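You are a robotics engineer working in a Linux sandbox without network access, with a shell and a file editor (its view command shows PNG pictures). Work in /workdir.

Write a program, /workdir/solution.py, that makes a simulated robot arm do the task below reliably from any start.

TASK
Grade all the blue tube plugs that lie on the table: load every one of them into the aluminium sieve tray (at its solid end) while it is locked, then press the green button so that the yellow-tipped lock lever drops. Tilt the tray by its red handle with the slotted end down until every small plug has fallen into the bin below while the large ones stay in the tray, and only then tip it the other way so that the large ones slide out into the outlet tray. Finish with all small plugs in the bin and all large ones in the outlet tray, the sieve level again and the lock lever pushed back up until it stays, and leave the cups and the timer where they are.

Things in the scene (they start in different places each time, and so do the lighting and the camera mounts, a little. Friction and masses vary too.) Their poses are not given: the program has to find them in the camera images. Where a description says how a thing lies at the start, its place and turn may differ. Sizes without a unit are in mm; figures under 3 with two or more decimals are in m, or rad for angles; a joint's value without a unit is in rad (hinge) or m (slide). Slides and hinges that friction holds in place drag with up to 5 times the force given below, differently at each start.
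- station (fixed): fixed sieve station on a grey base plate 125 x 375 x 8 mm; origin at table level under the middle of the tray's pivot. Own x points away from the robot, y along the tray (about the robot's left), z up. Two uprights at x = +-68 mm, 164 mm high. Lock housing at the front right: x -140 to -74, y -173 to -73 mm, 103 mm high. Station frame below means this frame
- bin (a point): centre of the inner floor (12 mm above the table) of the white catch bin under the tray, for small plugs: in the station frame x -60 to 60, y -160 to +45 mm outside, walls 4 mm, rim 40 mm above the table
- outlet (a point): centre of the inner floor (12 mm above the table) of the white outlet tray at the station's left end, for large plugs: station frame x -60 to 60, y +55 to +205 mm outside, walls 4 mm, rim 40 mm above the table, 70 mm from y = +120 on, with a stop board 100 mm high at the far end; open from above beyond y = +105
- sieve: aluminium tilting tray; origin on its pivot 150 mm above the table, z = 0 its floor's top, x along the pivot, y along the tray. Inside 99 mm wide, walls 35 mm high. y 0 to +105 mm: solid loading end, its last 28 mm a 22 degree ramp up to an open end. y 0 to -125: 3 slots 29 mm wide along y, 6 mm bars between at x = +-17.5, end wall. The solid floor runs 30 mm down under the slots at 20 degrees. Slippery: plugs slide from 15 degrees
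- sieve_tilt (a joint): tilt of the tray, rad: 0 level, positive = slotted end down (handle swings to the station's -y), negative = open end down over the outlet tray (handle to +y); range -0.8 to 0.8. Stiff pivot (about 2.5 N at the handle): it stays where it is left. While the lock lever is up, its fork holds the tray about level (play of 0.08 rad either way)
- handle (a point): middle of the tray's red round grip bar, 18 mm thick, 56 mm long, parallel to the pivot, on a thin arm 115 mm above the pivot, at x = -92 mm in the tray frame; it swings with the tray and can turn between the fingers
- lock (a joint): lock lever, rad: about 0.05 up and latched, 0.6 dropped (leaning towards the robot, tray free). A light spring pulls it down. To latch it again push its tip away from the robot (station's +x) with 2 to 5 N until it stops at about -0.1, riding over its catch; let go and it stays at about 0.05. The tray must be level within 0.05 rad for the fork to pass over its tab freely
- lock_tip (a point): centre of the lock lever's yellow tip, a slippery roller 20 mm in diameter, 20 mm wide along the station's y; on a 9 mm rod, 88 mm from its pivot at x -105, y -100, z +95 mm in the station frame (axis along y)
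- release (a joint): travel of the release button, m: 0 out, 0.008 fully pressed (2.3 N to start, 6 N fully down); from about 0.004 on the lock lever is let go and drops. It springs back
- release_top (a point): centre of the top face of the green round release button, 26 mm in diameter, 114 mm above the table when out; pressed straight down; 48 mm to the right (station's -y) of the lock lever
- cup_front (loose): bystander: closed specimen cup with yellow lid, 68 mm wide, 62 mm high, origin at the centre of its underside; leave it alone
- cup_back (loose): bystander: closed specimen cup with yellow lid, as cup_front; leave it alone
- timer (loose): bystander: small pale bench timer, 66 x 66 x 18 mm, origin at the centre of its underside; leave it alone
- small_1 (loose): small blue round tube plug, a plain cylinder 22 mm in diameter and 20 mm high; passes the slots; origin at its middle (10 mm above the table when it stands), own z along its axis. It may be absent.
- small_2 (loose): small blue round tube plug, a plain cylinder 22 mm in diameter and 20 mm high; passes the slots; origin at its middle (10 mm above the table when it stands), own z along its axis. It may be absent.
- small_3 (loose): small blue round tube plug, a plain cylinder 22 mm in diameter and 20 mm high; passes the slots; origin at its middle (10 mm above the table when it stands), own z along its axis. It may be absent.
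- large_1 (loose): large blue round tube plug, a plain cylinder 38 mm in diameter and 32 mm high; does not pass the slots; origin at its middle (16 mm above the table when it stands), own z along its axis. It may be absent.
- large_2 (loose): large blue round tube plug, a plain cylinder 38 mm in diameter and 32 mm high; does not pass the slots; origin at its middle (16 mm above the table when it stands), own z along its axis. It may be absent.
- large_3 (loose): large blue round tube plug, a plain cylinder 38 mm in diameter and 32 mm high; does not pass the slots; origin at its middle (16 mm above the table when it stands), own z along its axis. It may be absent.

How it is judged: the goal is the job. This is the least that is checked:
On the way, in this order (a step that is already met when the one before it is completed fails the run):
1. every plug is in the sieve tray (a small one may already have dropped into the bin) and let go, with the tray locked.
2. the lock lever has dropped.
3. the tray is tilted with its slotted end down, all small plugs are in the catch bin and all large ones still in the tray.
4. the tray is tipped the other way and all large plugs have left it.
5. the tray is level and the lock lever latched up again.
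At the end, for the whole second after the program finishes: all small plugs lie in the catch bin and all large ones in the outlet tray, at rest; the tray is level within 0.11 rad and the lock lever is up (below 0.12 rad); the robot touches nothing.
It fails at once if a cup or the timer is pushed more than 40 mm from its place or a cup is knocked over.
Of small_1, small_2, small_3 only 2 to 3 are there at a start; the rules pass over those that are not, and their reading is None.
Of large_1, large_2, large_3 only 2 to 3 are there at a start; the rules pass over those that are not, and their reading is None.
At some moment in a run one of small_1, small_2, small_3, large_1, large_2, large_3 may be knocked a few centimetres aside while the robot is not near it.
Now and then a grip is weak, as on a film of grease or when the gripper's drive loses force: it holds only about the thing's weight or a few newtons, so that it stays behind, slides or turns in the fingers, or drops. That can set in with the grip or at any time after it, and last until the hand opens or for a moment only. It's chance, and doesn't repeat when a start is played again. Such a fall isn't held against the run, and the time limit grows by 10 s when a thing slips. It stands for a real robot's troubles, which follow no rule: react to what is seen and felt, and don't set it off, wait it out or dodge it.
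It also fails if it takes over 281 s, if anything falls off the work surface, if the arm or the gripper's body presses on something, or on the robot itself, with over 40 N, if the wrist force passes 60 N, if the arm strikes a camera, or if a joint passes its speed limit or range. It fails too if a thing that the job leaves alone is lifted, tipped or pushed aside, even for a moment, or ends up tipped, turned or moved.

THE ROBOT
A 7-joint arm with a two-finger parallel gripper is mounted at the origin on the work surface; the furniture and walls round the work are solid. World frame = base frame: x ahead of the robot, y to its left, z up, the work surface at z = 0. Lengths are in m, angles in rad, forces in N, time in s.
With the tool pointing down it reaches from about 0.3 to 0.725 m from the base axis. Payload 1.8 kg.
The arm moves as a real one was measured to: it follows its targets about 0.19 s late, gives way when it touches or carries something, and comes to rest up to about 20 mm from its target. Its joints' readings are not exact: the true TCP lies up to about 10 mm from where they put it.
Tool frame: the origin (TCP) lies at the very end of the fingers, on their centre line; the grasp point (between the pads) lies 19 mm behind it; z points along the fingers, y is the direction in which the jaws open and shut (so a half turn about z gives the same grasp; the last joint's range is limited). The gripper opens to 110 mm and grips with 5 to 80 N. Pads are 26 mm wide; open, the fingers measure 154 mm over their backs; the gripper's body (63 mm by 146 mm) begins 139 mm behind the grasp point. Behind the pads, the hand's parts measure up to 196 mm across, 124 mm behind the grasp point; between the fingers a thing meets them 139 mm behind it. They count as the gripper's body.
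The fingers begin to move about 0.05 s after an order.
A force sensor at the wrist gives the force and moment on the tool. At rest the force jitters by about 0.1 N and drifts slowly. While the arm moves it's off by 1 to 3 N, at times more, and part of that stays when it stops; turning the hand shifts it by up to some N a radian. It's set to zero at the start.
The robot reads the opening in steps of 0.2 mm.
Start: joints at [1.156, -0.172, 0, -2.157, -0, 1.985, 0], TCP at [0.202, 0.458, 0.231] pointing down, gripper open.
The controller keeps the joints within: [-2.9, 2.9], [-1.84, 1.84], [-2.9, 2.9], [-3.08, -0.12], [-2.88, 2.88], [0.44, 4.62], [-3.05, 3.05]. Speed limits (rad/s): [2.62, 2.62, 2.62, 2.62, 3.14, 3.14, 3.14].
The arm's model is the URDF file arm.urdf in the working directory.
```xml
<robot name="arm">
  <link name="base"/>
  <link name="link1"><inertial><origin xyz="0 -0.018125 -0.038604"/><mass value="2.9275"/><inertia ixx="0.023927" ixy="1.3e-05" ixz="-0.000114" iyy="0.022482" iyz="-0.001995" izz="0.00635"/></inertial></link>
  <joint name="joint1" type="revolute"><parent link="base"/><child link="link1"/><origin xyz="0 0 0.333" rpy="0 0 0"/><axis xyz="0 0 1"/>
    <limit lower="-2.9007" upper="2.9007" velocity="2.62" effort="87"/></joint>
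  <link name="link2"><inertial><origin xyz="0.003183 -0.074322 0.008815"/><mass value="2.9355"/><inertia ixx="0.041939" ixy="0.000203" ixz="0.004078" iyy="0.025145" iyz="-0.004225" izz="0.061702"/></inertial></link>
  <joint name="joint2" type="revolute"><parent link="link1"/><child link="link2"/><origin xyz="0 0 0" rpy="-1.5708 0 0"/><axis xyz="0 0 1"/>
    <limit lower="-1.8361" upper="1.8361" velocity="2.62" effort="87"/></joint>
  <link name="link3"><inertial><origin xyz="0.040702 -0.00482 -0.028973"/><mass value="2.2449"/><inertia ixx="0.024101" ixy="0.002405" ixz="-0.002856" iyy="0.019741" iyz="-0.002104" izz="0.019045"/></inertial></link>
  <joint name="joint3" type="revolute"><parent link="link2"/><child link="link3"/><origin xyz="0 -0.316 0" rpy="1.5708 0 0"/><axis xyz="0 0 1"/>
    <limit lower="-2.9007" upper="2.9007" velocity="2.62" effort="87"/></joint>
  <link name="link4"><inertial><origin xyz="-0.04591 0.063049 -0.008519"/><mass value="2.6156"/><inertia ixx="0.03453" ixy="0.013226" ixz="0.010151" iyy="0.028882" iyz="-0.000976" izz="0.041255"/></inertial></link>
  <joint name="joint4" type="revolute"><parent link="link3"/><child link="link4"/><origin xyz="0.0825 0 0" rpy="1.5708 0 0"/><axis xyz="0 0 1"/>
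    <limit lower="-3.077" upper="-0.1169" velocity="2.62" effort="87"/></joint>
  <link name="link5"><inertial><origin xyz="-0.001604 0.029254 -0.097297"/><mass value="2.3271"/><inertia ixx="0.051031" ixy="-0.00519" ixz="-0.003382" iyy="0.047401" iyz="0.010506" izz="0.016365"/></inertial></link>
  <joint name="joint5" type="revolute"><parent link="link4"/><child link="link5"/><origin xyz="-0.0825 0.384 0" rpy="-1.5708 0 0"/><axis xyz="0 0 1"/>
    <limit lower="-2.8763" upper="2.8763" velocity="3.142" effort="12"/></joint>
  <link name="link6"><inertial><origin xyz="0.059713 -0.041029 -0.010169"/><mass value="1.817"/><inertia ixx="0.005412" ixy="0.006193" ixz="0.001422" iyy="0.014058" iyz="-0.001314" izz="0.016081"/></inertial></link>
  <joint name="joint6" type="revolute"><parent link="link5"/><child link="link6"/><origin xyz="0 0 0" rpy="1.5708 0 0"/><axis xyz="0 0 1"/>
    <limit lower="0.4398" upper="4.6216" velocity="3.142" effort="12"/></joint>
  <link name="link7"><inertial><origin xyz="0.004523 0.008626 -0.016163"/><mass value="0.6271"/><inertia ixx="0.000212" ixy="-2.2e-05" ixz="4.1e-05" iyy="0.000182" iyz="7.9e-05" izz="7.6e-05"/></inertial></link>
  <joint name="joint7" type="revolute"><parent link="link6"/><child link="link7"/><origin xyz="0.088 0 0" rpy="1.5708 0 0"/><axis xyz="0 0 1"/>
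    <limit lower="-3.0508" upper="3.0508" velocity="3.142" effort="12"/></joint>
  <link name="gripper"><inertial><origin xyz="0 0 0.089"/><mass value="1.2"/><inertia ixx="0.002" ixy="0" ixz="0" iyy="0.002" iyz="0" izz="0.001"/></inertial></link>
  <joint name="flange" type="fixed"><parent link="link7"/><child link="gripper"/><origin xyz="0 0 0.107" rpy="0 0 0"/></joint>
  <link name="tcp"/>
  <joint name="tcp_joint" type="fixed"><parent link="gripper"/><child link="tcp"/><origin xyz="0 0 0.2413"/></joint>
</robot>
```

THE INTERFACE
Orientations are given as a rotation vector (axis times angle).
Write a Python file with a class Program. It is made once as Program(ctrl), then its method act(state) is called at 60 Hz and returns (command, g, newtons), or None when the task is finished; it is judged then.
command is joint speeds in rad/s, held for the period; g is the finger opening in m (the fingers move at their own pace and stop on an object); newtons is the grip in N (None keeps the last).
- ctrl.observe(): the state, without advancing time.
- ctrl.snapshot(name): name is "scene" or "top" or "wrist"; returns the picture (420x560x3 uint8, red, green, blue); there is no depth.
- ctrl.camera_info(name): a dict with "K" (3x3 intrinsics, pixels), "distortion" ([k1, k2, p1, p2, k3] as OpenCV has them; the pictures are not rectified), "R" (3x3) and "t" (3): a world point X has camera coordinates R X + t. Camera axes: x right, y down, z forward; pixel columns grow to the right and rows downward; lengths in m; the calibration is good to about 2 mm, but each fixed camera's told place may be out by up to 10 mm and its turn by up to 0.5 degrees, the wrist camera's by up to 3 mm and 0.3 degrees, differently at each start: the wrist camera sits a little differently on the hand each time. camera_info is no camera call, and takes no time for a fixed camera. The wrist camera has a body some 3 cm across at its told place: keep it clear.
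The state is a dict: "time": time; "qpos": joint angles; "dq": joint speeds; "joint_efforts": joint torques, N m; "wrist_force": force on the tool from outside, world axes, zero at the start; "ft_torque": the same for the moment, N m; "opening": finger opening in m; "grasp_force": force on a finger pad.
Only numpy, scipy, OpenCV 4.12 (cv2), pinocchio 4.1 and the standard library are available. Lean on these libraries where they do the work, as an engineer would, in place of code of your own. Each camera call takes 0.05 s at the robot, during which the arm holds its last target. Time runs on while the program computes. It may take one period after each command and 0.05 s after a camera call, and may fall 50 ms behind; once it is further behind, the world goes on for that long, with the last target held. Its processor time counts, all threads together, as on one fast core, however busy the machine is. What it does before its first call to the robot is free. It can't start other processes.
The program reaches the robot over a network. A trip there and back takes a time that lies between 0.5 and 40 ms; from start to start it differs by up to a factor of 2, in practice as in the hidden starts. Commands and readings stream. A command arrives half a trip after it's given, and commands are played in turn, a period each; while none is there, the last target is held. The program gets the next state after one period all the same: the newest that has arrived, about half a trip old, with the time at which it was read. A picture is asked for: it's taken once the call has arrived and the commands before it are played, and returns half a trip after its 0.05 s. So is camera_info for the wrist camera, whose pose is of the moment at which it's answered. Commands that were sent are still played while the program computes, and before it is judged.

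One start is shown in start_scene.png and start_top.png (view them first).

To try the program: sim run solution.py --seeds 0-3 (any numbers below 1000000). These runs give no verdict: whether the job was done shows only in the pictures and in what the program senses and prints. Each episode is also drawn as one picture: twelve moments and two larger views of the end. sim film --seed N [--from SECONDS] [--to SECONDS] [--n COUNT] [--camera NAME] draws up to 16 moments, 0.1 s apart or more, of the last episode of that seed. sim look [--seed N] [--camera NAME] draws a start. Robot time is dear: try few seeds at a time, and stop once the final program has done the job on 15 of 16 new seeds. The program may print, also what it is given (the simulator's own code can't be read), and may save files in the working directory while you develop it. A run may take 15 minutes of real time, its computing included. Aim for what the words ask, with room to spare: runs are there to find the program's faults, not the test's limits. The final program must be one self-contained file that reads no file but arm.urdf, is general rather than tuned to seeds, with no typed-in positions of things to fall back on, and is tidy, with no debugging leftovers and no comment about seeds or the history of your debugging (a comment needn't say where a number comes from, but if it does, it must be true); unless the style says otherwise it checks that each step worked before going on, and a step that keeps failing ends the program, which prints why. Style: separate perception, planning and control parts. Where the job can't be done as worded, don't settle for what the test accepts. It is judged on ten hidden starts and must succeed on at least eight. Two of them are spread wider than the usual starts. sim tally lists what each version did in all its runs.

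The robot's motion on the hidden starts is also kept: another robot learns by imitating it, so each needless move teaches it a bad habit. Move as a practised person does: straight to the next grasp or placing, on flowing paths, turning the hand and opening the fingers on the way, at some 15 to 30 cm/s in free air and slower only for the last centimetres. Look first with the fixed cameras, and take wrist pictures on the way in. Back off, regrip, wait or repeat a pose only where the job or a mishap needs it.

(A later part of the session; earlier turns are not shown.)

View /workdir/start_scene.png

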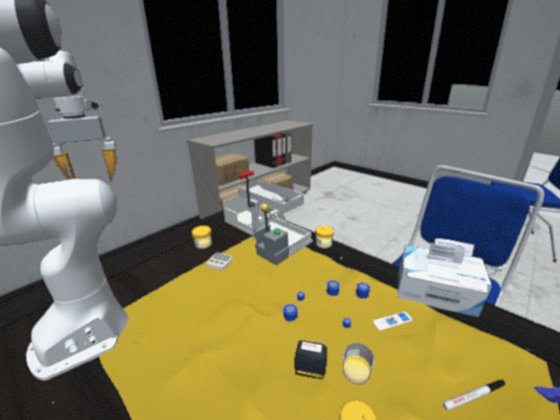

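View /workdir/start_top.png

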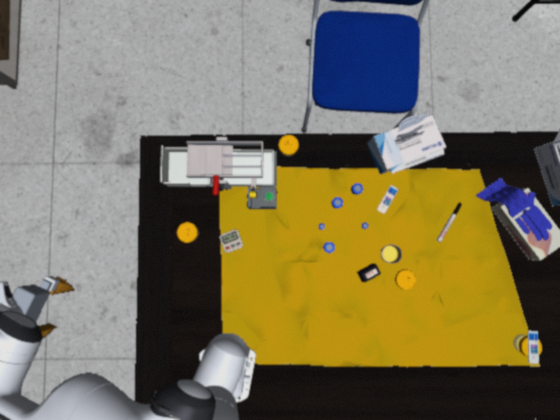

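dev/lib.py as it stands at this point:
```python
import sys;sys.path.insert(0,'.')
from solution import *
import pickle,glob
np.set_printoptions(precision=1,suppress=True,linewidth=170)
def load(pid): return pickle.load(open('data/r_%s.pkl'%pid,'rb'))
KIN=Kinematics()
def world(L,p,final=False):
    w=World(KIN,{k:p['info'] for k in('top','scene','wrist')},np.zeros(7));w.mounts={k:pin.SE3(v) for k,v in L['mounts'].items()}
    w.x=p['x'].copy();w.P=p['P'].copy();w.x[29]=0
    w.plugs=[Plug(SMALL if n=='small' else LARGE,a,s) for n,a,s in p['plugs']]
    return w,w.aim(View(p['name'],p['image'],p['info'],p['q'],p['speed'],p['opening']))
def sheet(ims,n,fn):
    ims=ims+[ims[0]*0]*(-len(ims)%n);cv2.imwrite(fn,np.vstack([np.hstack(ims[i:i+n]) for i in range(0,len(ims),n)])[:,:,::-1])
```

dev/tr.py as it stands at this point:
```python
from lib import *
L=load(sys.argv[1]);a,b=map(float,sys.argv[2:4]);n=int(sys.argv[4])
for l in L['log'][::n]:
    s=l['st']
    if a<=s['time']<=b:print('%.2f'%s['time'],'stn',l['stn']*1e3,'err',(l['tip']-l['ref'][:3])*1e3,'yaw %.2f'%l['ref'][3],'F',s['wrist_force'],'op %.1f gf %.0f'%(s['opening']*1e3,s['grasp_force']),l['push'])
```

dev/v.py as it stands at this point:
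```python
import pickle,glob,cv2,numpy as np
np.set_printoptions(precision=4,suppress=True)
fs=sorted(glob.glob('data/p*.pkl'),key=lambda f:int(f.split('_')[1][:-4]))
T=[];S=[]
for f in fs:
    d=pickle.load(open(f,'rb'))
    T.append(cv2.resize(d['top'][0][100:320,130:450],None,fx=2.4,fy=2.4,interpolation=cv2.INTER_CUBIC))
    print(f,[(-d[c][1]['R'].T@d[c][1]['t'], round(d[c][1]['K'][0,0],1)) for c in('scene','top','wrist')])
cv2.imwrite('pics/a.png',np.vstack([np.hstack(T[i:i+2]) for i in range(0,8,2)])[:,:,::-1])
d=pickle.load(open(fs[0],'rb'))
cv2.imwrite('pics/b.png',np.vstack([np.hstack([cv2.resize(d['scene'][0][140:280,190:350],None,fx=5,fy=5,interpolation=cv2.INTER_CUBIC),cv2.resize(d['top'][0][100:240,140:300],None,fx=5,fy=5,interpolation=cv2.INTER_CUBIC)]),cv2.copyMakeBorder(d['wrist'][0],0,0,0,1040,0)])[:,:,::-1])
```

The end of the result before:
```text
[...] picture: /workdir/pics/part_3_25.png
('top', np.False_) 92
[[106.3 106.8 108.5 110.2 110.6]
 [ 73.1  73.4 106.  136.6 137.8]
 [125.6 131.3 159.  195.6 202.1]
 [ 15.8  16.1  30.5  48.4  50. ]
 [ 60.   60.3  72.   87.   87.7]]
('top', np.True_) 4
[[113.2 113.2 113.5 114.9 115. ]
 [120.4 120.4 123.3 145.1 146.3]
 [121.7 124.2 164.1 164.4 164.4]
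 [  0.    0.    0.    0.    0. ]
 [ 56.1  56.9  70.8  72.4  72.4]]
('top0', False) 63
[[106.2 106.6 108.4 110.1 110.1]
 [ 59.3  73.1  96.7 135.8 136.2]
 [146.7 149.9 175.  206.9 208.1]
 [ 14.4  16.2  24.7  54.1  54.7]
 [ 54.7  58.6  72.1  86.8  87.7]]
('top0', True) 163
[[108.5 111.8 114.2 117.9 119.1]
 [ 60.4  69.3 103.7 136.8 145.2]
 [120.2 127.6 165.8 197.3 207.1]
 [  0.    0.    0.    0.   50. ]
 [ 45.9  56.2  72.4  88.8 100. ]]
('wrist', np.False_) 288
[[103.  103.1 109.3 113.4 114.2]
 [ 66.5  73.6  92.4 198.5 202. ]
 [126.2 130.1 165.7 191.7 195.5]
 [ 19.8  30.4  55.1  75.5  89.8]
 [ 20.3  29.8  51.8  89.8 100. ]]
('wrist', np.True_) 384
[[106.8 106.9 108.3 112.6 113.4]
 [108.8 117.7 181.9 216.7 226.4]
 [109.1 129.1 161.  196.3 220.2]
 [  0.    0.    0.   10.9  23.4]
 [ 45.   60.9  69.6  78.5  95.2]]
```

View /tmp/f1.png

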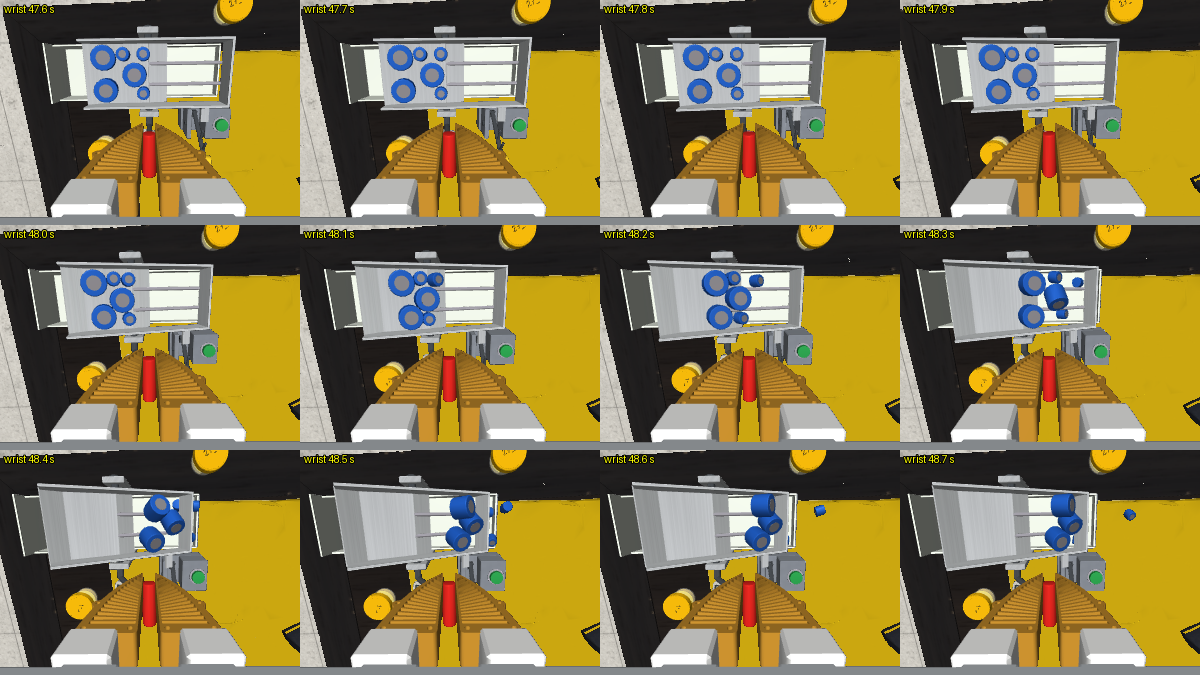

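```bash
cd /workdir; for t in 48.15 48.175 48.2 48.225; do sim film --seed 25 --from $t --to $(python3 -c "print($t+.3)") --n 4 --camera wrist >/dev/null; cp $(ls -t pics/part_*_25.png|head -1) /tmp/g_$t.png; done; python3 - <<'E'
import cv2,numpy as np
I=[cv2.imread('/tmp/g_%s.png'%t) for t in('48.15','48.175','48.2','48.225')];print(I[0].shape)
cv2.imwrite('/tmp/f1.png',np.vstack(I))
E
```

View /tmp/f1.png

```text
(900, 1200, 3)
```

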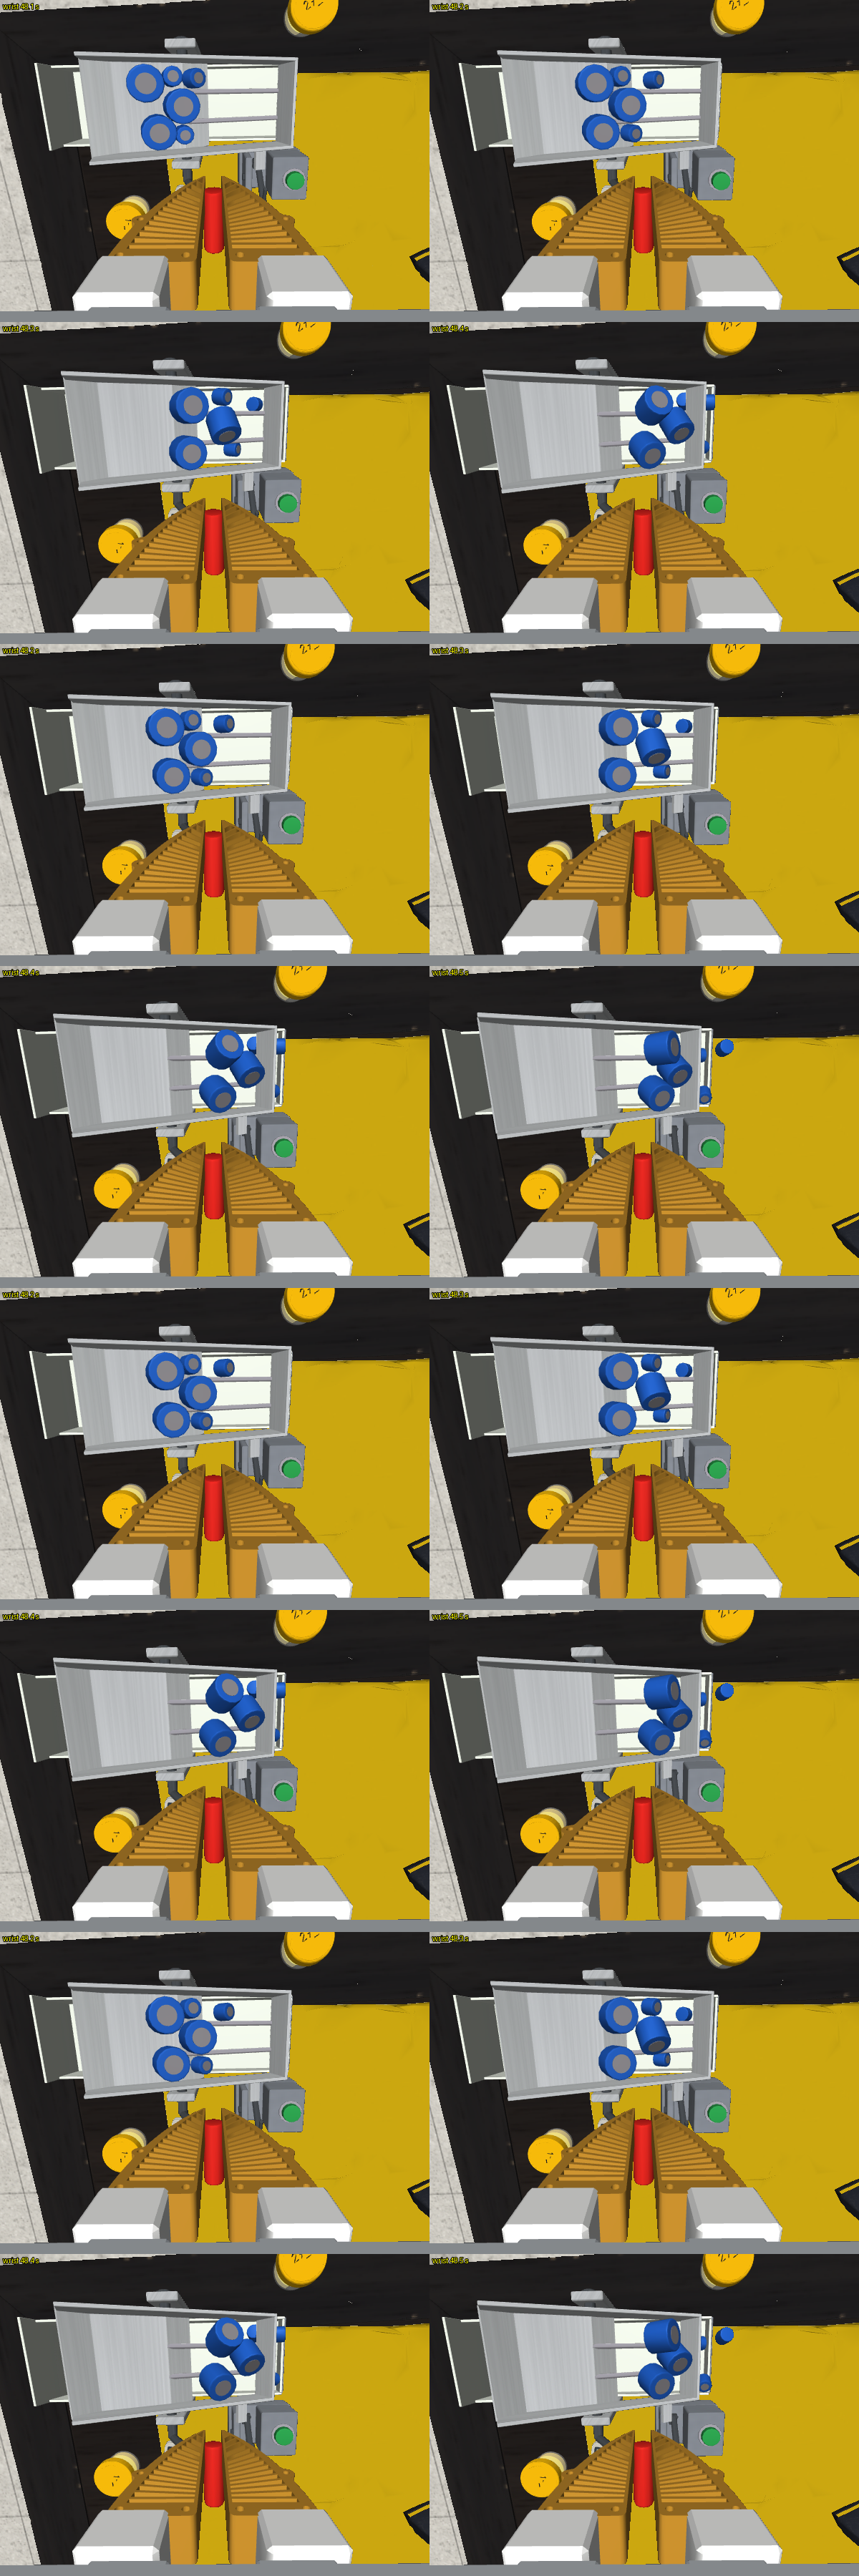

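```bash
cd /workdir; cat > dev/drops.py <<'E'
from lib import *
import subprocess,os
rows=[]
for a in sys.argv[1:]:
    seed,pid=a.split(':');L=load(pid);td=[t for t,s in L['say'] if 'has dropped' in s][0]
    t0=[l['st']['time'] for l in L['log'] if l['st']['time']>td+1.5 and l['st']['grasp_force']>10 and l['stn'][1]<-.115*np.sin(.29)][0];t0=round(t0,1);fr=[]
    for k in (0,.4):
        o=subprocess.run(f'sim film --seed {seed} --from {t0+k:.2f} --to {t0+k+.3:.2f} --n 4 --camera wrist',shell=True,capture_output=True,text=True).stdout.split()[-1]
        im=cv2.imread(o)[:,:,::-1];fr+=[im[r+75:r+235,c+200:c+440].copy() for r in(0,450) for c in(0,600)]
    cv2.putText(fr[0],seed,(2,155),0,.6,(255,0,0),2);rows+=fr
sheet(rows,8,'pics/a.png')
E
python3 dev/drops.py 3:2259 11:2258 12:2260 19:2262 21:2293 26:2306 17:2314 1:1723 2:1722 4:1727 0:1502
```

View /workdir/pics/a.png

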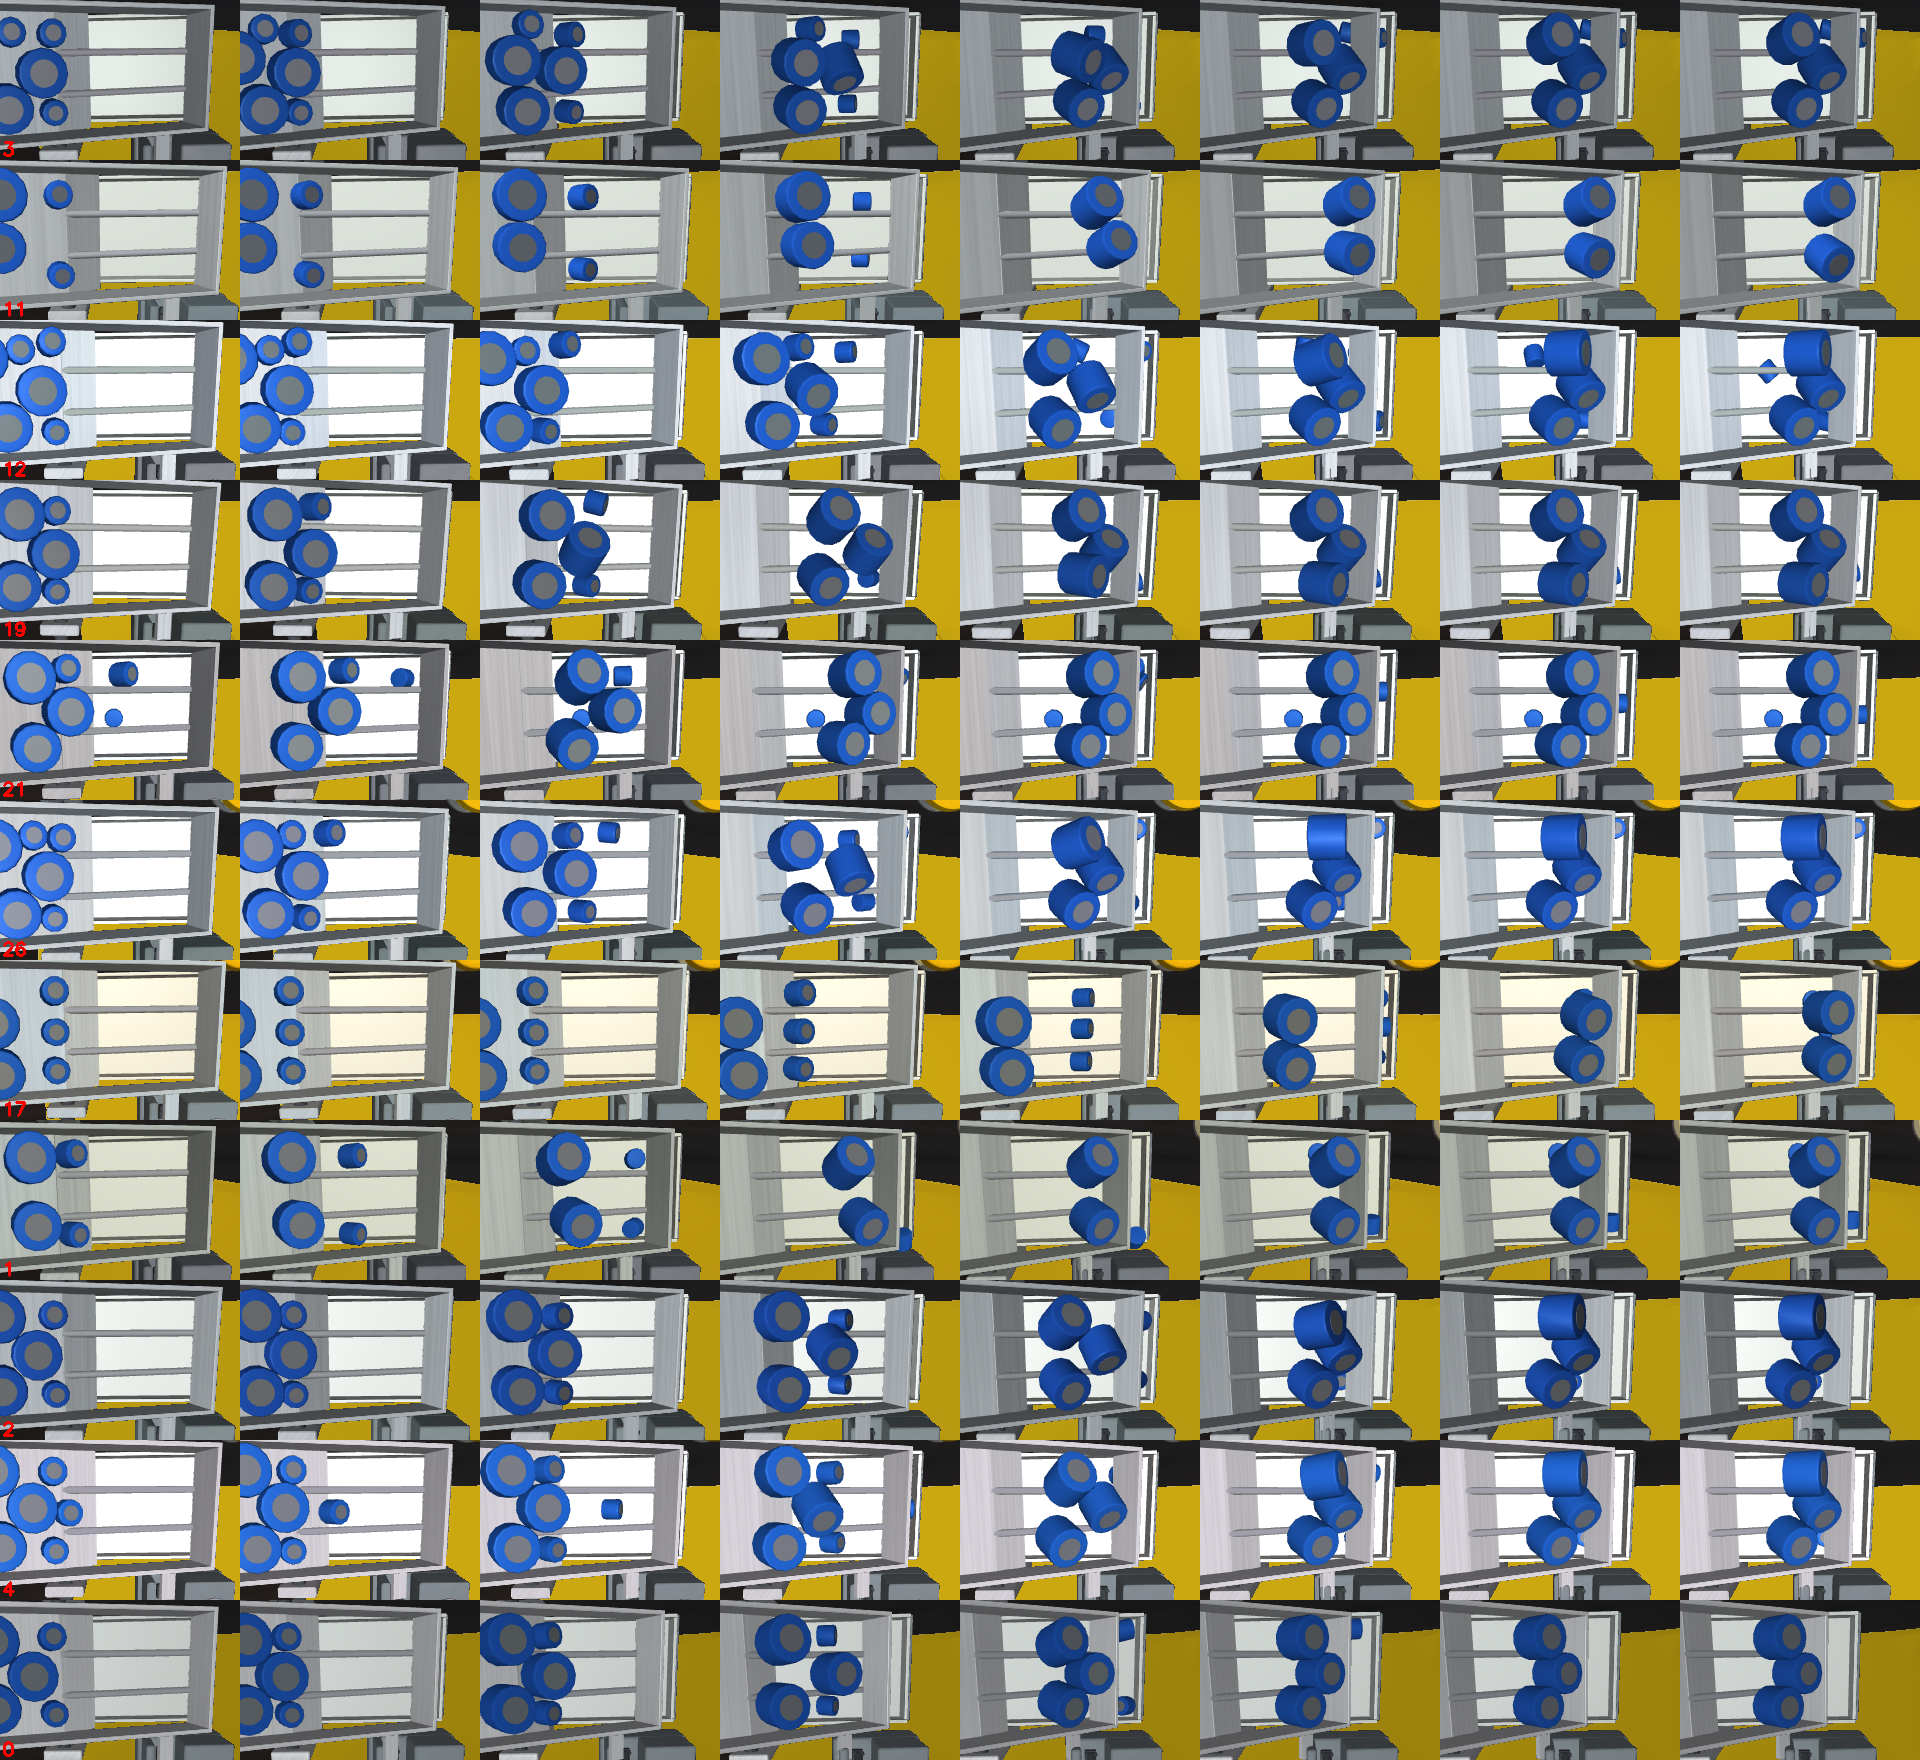

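```bash
cd /workdir; python3 dev/tr.py 2324 61.6 67.3 12 | cut -c1-120; python3 dev/tr.py 2293 4.8 12 10 | cut -c1-120;  python3 dev/tr.py 2306 54 58 8 | cut -c1-120
```

```text
61.71 stn [-70.  -12.6 246.3] err [-0.  -1.9  0.8] yaw -0.05 F [ -2.9 -12.7   1.3] op 14.8 gf 30 [-0.   0.2 -0. ]
61.91 stn [-70.2   4.2 248. ] err [-0.2 -1.   2.1] yaw -0.05 F [ -3.4 -12.7   3.1] op 14.8 gf 30 [-0.   0.2 -0. ]
62.11 stn [-70.6  23.7 247.1] err [-0.5  1.1  3.3] yaw -0.05 F [ -2.8 -11.7   3.7] op 14.8 gf 30 [-0.   0.2 -0. ]
62.31 stn [-70.9  37.7 243.8] err [-0.6  2.8  3.2] yaw -0.05 F [ -3.  -10.    6.4] op 14.8 gf 30 [-0.   0.2 -0. ]
62.51 stn [-70.9  39.1 242.9] err [-0.7  2.9  2.7] yaw -0.05 F [-2.2 -2.3  5.3] op 14.8 gf 30 [-0.   0.2 -0. ]
62.71 stn [-70.9  38.9 242.9] err [-0.7  2.7  2.7] yaw -0.05 F [-2.3 -0.2  5.3] op 14.8 gf 30 [-0.   0.2 -0. ]
62.91 stn [-70.7  36.8 243.2] err [-0.5  1.9  2.5] yaw -0.05 F [-4.2 12.5  8.5] op 14.8 gf 30 [-0.   0.2 -0. ]
63.11 stn [-70.   25.9 245.7] err [ 0.  -1.   2.9] yaw -0.05 F [-8.5 13.9 12.5] op 14.8 gf 30 [-0.   0.2 -0. ]
63.31 stn [-69.7  15.5 247. ] err [ 0.3 -1.2  2.2] yaw -0.05 F [-8.7 13.7 14.4] op 14.8 gf 30 [-0.   0.2 -0. ]
63.51 stn [-69.5   4.1 247.2] err [ 0.5 -2.4  1.4] yaw -0.05 F [-7.7 11.4 14.1] op 14.8 gf 30 [-0.   0.2 -0. ]
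63.71 stn [-69.4  -7.4 246.2] err [ 0.5 -3.6  0.2] yaw -0.05 F [-6.6 10.2 14.2] op 14.8 gf 30 [-0.   0.2 -0. ]
63.91 stn [-69.5 -17.1 244.4] err [ 0.4 -2.9 -0.7] yaw -0.05 F [-3.8  9.  13.1] op 14.8 gf 30 [-0.   0.2 -0. ]
64.11 stn [-69.5 -25.5 242.2] err [ 0.5 -1.1 -1.1] yaw -0.05 F [-2.7  8.  12.1] op 14.8 gf 30 [-0.   0.2 -0. ]
64.31 stn [-69.4 -34.7 239.1] err [ 0.7 -0.3 -1.6] yaw -0.05 F [-1.1  7.7 10.6] op 14.8 gf 30 [-0.   0.2 -0. ]
64.51 stn [-69.3 -44.2 235.1] err [ 0.8 -0.1 -2.1] yaw -0.05 F [-0.5  7.   9.5] op 14.8 gf 30 [-0.   0.2 -0. ]
64.71 stn [-69.2 -53.3 230.2] err [ 0.9  0.1 -2.5] yaw -0.05 F [0.4 6.8 8.8] op 14.8 gf 30 [-0.   0.2 -0. ]
64.91 stn [-69.2 -61.5 225. ] err [ 1.   0.8 -2.5] yaw -0.05 F [1.4 7.3 7.1] op 14.8 gf 30 [-0.   0.2 -0. ]
65.11 stn [-69.2 -67.  221.1] err [ 1.   1.7 -2.1] yaw -0.05 F [2.2 7.3 6.3] op 14.8 gf 30 [-0.   0.2 -0. ]
65.31 stn [-69.2 -67.5 220.7] err [ 1.   1.9 -1.8] yaw -0.05 F [2.7 7.8 5.7] op 14.8 gf 30 [-0.   0.2 -0. ]
65.51 stn [-69.2 -67.5 220.8] err [ 1.   2.  -1.8] yaw -0.05 F [3.  7.6 4.6] op 14.8 gf 30 [-0.   0.2 -0. ]
65.71 stn [-69.1 -67.5 220.9] err [ 1.   1.9 -1.6] yaw -0.05 F [3.6 7.8 1.7] op 14.8 gf 30 [-0.   0.2 -0. ]
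65.91 stn [-69.1 -67.6 221. ] err [ 1.   1.9 -1.5] yaw -0.05 F [ 4.3  7.8 -0.9] op 14.8 gf 30 [-0.   0.2 -0. ]
66.11 stn [-69.1 -67.6 221.1] err [ 1.   1.9 -1.5] yaw -0.05 F [ 4.9  8.3 -2.8] op 14.8 gf 30 [-0.   0.2 -0. ]
66.31 stn [-69.1 -67.7 221.2] err [ 1.   1.8 -1.4] yaw -0.05 F [ 5.5  9.1 -4.2] op 14.8 gf 30 [-0.   0.2 -0. ]
66.51 stn [-69.1 -67.7 221.2] err [ 1.   1.7 -1.3] yaw -0.05 F [ 6.2 10.  -6.3] op 14.8 gf 30 [-0.   0.2 -0. ]
66.71 stn [-69.1 -67.8 221.3] err [ 1.   1.6 -1.2] yaw -0.05 F [ 6.9 10.9 -7.8] op 14.8 gf 30 [-0.   0.2 -0. ]
66.91 stn [-69.1 -67.9 221.4] err [ 1.   1.6 -1.2] yaw -0.05 F [ 7.5 11.8 -8.9] op 14.8 gf 30 [-0.   0.2 -0. ]
67.11 stn [-69.2 -68.  221.4] err [ 1.   1.5 -1.1] yaw -0.05 F [  8.3  13.  -10.4] op 14.8 gf 30 [-0.   0.2 -0. ]
4.91 stn [ -83.  -266.7   11.2] err [-0.2 -0.1  1. ] yaw -0.11 F [-0.1  0.3 -0.2] op 46.0 gf 0 [-0. -0.  0.]
5.08 stn [ -83.  -266.7    6.8] err [-0.3 -0.2  0.6] yaw -0.11 F [ 0.1 -0.1 -0.2] op 46.0 gf 0 [-0. -0.  0.]
5.24 stn [ -82.9 -266.7    6.3] err [-0.2 -0.2  0.3] yaw -0.11 F [-0.1 -0.1  0.8] op 18.8 gf 20 [-0. -0.  0.]
5.41 stn [ -82.7 -266.8    6.8] err [ 0.  -0.3 -0.8] yaw -0.11 F [-0.1  0.2 -1. ] op 20.1 gf 3 [-0. -0.  0.]
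5.58 stn [ -82.7 -266.7   23.4] err [-0.  -0.2 -3.3] yaw -0.11 F [-1.   0.6 -1.6] op 15.4 gf 0 [-0. -0.  0.]
5.74 stn [ -81.6 -266.8   60.3] err [ 1.1 -0.4 -1.8] yaw -0.11 F [ 0.8 -0.1 -0.2] op 29.7 gf 0 [-0. -0.  0.]
5.91 stn [ -80.7 -266.9   98.7] err [ 2.  -0.6 -0.1] yaw -0.11 F [-0.2 -0.6 -0.1] op 45.4 gf 0 [-0. -0.  0.]
6.08 stn [ -80.7 -266.6  135.7] err [ 2.  -0.2  0.2] yaw -0.11 F [-0.8  0.2  0.4] op 46.0 gf 0 [-0. -0.  0.]
6.24 stn [ -80.9 -266.2  171.6] err [ 1.9  0.1 -0.2] yaw -0.11 F [-0.8 -0.3  1. ] op 46.0 gf 0 [-0. -0.  0.]
6.41 stn [ -81.1 -266.   195.4] err [ 1.7  0.4 -0.8] yaw -0.11 F [-0.2  0.4  1.3] op 46.0 gf 0 [-0. -0.  0.]
6.58 stn [ -81.9 -266.2  199.3] err [ 1.1  0.3 -0.7] yaw -0.11 F [ 0.  -0.  -0.2] op 46.0 gf 0 [-0. -0.  0.]
6.89 stn [ -81.9 -266.6  199.9] err [ 0.6 -0.1 -0.1] yaw -0.11 F [-0.1 -0.1 -0. ] op 46.0 gf 0 [-0. -0.  0.]
7.06 stn [ -82.6 -266.4  198.7] err [-0.6  0.4  2. ] yaw -0.11 F [ 0.2 -0.2  1.3] op 46.0 gf 0 [-0. -0.  0.]
7.22 stn [ -83.2 -266.4  175.6] err [-1.4  0.6  2.6] yaw -0.11 F [0.1 0.5 1.2] op 46.0 gf 0 [-0. -0.  0.]
7.39 stn [ -83.5 -266.6  136.7] err [-1.8  0.5 -0. ] yaw -0.11 F [ 0.8 -0.7 -0.2] op 46.0 gf 0 [-0. -0.  0.]
7.61 stn [ -83.5 -266.9   87.5] err [-1.9  0.1 -1.5] yaw -0.11 F [-0.9 -0.3  0. ] op 46.0 gf 0 [-0. -0.  0.]
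7.78 stn [ -83.1 -267.4   53.4] err [-1.5 -0.4  0.2] yaw -0.11 F [-0.  -0.3 -0.3] op 46.0 gf 0 [-0. -0.  0.]
7.94 stn [ -83.1 -267.6   30.4] err [-1.4 -0.7  1.1] yaw -0.11 F [ 0.1  0.2 -0.9] op 46.0 gf 0 [-0. -0.  0.]
8.11 stn [ -83.  -267.4   19.7] err [-1.2 -0.6  0.9] yaw -0.11 F [-0.1 -0.  -0.3] op 46.0 gf 0 [-0. -0.  0.]
8.28 stn [ -82.3 -266.5   10.7] err [-0.5  0.3  0.6] yaw -0.11 F [ 0.4 -0.2 -0.5] op 46.0 gf 0 [-0. -0.  0.]
8.44 stn [ -81.8 -265.6    6.5] err [0.1 1.1 0.3] yaw -0.11 F [ 0.  -0.2 -0.4] op 46.0 gf 0 [-0. -0.  0.]
8.61 stn [ -81.7 -265.6    6.1] err [0.2 1.1 0.1] yaw -0.11 F [-0.1 -0.3  0.3] op 17.2 gf 20 [-0. -0.  0.]
8.78 stn [ -81.4 -265.8    6.6] err [ 0.5  0.9 -1. ] yaw -0.11 F [-0.2 -0.1 -1.6] op 17.2 gf 20 [-0. -0.  0.]
8.94 stn [ -81.3 -265.7   23.3] err [ 0.6  1.  -3.3] yaw -0.11 F [-0.1 -0.3 -1.8] op 17.2 gf 20 [-0. -0.  0.]
9.11 stn [ -80.3 -265.8   60.1] err [ 1.6  0.8 -2. ] yaw -0.11 F [ 0.5 -0.3 -0.6] op 17.2 gf 20 [-0. -0.  0.]
9.28 stn [ -79.7 -266.6   98.5] err [ 2.1 -0.1 -0.3] yaw -0.11 F [-0.3 -0.1  0.4] op 17.2 gf 20 [-0. -0.  0.]
9.44 stn [ -80.1 -267.6  135.4] err [ 1.5 -1.  -0. ] yaw -0.11 F [ 0.2 -0.2 -0.4] op 17.2 gf 20 [-0. -0.  0.]
9.61 stn [ -80.2 -267.5  171.6] err [ 1.3 -1.2 -0.3] yaw -0.11 F [ 0.4 -0.2  0.1] op 17.2 gf 20 [-0. -0.  0.]
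9.78 stn [ -71.4 -256.7  200. ] err [ 0.7 -1.9 -0.5] yaw -0.11 F [-1.2 -1.8  1. ] op 17.2 gf 20 [-0. -0.  0.]
9.94 stn [ -46.5 -223.7  216.1] err [ 0.6 -0.4  1.2] yaw -0.11 F [ 0.6 -1.  -1. ] op 17.2 gf 20 [-0. -0.  0.]
10.11 stn [ -21.  -187.4  225.7] err [1.1 0.5 0.7] yaw -0.11 F [ 1.2 -0.6  1. ] op 17.2 gf 20 [-0. -0.  0.]
10.32 stn [  -2.8 -132.6  227.1] err [ 0.7  0.9 -0.9] yaw -0.11 F [ 0.2 -0.3  0.2] op 17.2 gf 20 [-0. -0.  0.]
10.49 stn [  8.  -88.5 227. ] err [ 0.3 -0.3 -1. ] yaw -0.11 F [-0.7 -1.1 -0.6] op 17.2 gf 20 [-0. -0.  0.]
10.66 stn [ 19.3 -43.  227.6] err [ 0.6 -0.2 -0.4] yaw -0.11 F [0.  0.4 0.2] op 17.2 gf 20 [-0. -0.  0.]
10.82 stn [ 28.9  -3.5 225.4] err [ 0.4 -0.5 -0.4] yaw -0.11 F [1.1 1.5 1. ] op 17.2 gf 20 [-0. -0.  0.]
10.99 stn [ 30.    9.6 210.8] err [-1.6 -0.6  0.1] yaw -0.11 F [-0.3  1.1  0.7] op 17.2 gf 20 [-0. -0.  0.]
11.16 stn [ 31.    9.9 188.6] err [-0.6 -0.6  0. ] yaw -0.11 F [ 0.  -0.3 -1.2] op 17.2 gf 20 [-0. -0.  0.]
11.32 stn [ 30.6   9.7 173. ] err [-1.  -0.7 -0.5] yaw -0.11 F [ 0.2 -0.3 -0.7] op 17.2 gf 20 [-0. -0.  0.]
11.49 stn [ 30.7   9.8 163.9] err [-0.9 -0.6 -0.2] yaw -0.11 F [-0.4 -0.1 -0.6] op 17.2 gf 20 [-0. -0.  0.]
11.66 stn [ 30.9  10.  158.9] err [-0.6 -0.4  0.2] yaw -0.11 F [ 0.1 -0.1 -0.8] op 17.2 gf 20 [-0. -0.  0.]
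11.82 stn [ 31.2  10.3 158.3] err [-0.3 -0.2  0.3] yaw -0.11 F [ 0.  -0.1  0. ] op 26.2 gf 0 [-0. -0.  0.]
11.99 stn [ 31.5  10.5 158.6] err [-0.  -0.  -0.4] yaw -0.11 F [-0.3 -0.1 -0.7] op 27.0 gf 0 [-0. -0.  0.]
54.03 stn [-68.7  -0.6 247.9] err [ 1.3 -0.6  1.9] yaw 0.03 F [-0.1 -0.2 -0.2] op 49.2 gf 0 [ 0. -0.  0.]
54.17 stn [-69.1  -0.6 247.8] err [ 1.3 -0.6  1.8] yaw 0.03 F [ 0.4 -0.  -0.1] op 59.4 gf 0 [ 0. -0.  0.]
54.30 stn [-77.6   0.2 246.4] err [0.3 0.2 0.4] yaw 0.03 F [ 2.  -0.3 -0.4] op 59.9 gf 0 [ 0. -0.  0.]
54.43 stn [-112.4    2.7  244.1] err [-12.3   2.   -1.9] yaw 0.03 F [0.2 0.1 0.1] op 59.9 gf 0 [ 0. -0.  0.]
54.62 stn [-140.8    3.   243.8] err [-1.8  2.8 -2. ] yaw 0.03 F [-0.8  1.1  0.6] op 59.9 gf 0 [ 0. -0.  0.]
54.75 stn [-160.    -4.1  239. ] err [-1.3  2.2 -1.7] yaw 0.03 F [-1.1  1.7  0.8] op 59.9 gf 0 [ 0. -0.  0.]
54.88 stn [-171.   -25.6  222.6] err [-1.   1.4 -1.3] yaw 0.03 F [0.2 0.7 0.2] op 21.2 gf 0 [ 0. -0.  0.]
55.02 stn [-181.7  -53.6  201.1] err [-1.1  1.1 -0.7] yaw 0.03 F [-0.4  0.3  0.3] op 1.3 gf 0 [ 0. -0.  0.]
55.15 stn [-191.5  -80.1  180.6] err [-1.   1.2  0.3] yaw 0.03 F [-0.5 -1.1 -0.9] op 0.5 gf 0 [ 0. -0.  0.]
55.28 stn [-192.3  -95.7  165.1] err [0.1 1.4 0.3] yaw 0.03 F [-0.8 -1.6 -0.8] op 0.5 gf 0 [ 0. -0.  0.]
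55.42 stn [-184.7  -99.   156.4] err [-0.8  0.9 -1.2] yaw 0.03 F [-0.8 -0.5 -1.1] op 0.5 gf 0 [ 0. -0.  0.]
55.55 stn [-172.4 -100.2  155. ] err [-0.5 -0.2 -0.7] yaw 0.03 F [-1.9 -0.8  1.4] op 0.5 gf 1 [ 0. -0.  0.]
55.68 stn [-159.5  -99.9  154.8] err [-0.8  0.1 -0.8] yaw 0.03 F [-3.2 -0.1  1.3] op 0.5 gf 2 [ 0. -0.  0.]
55.82 stn [-148.2  -99.6  154.8] err [-1.6  0.4 -0.9] yaw 0.03 F [-2.3 -0.1  0.9] op 0.5 gf 1 [ 0. -0.  0.]
55.95 stn [-141.8  -99.1  154.9] err [-3.1  0.8 -0.7] yaw 0.03 F [-2.6 -0.4  0.7] op 0.5 gf 1 [ 0. -0.  0.]
56.08 stn [-137.5  -98.8  155.3] err [-4.3  1.1 -0.4] yaw 0.03 F [-2.4 -0.   0.8] op 0.5 gf 1 [ 0. -0.  0.]
56.22 stn [-131.8  -98.7  155.6] err [-3.9  1.2 -0. ] yaw 0.03 F [-1.6 -0.3  0.5] op 0.5 gf 1 [ 0. -0.  0.]
56.35 stn [-125.4  -98.5  155.8] err [-2.8  1.4  0.1] yaw 0.03 F [-1.7  0.1  0.7] op 0.5 gf 1 [ 0. -0.  0.]
56.48 stn [-120.2  -98.4  155.4] err [-3.   1.5 -0.2] yaw 0.03 F [-2.  -0.3  0.4] op 0.5 gf 1 [ 0. -0.  0.]
56.62 stn [-115.1  -98.4  155.3] err [-3.2  1.5 -0.4] yaw 0.03 F [-2.3  0.1  0.5] op 0.5 gf 1 [ 0. -0.  0.]
56.75 stn [-114.2  -98.1  154.9] err [-7.2  1.7 -0.7] yaw 0.03 F [-4.6 -1.   2.2] op 0.5 gf 3 [ 0. -0.  0.]
56.88 stn [-114.8  -98.   154.8] err [-6.7  1.8 -0.9] yaw 0.03 F [-2.6 -0.5  1. ] op 0.5 gf 2 [ 0. -0.  0.]
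57.02 stn [-122.4  -96.8  155.5] err [-6.   2.9 -1.4] yaw 0.03 F [-0.7 -0.4 -0.6] op 0.5 gf 1 [ 0. -0.  0.]
57.15 stn [-138.4  -96.4  158.6] err [-5.7  3.4 -1.3] yaw 0.03 F [-1.2  0.  -1.8] op 0.5 gf 0 [ 0. -0.  0.]
57.28 stn [-147.4  -98.   172.2] err [-0.4  2.   0.1] yaw 0.03 F [-0.8  0.6 -2. ] op 0.5 gf 0 [ 0. -0.  0.]
57.42 stn [-155.9  -98.2  196. ] err [ 0.5  1.8 -0.7] yaw 0.03 F [-0.8  0.1  0. ] op 0.5 gf 0 [ 0. -0.  0.]
57.55 stn [-162.6  -98.2  218.4] err [ 0.6  1.9 -0.9] yaw 0.03 F [-0.2 -0.7  1.5] op 0.5 gf 0 [ 0. -0.  0.]
57.68 stn [-164.5  -98.6  227.2] err [ 1.1  1.5 -0.4] yaw 0.03 F [-0.4 -0.2  0.7] op 0.5 gf 0 [ 0. -0.  0.]
```

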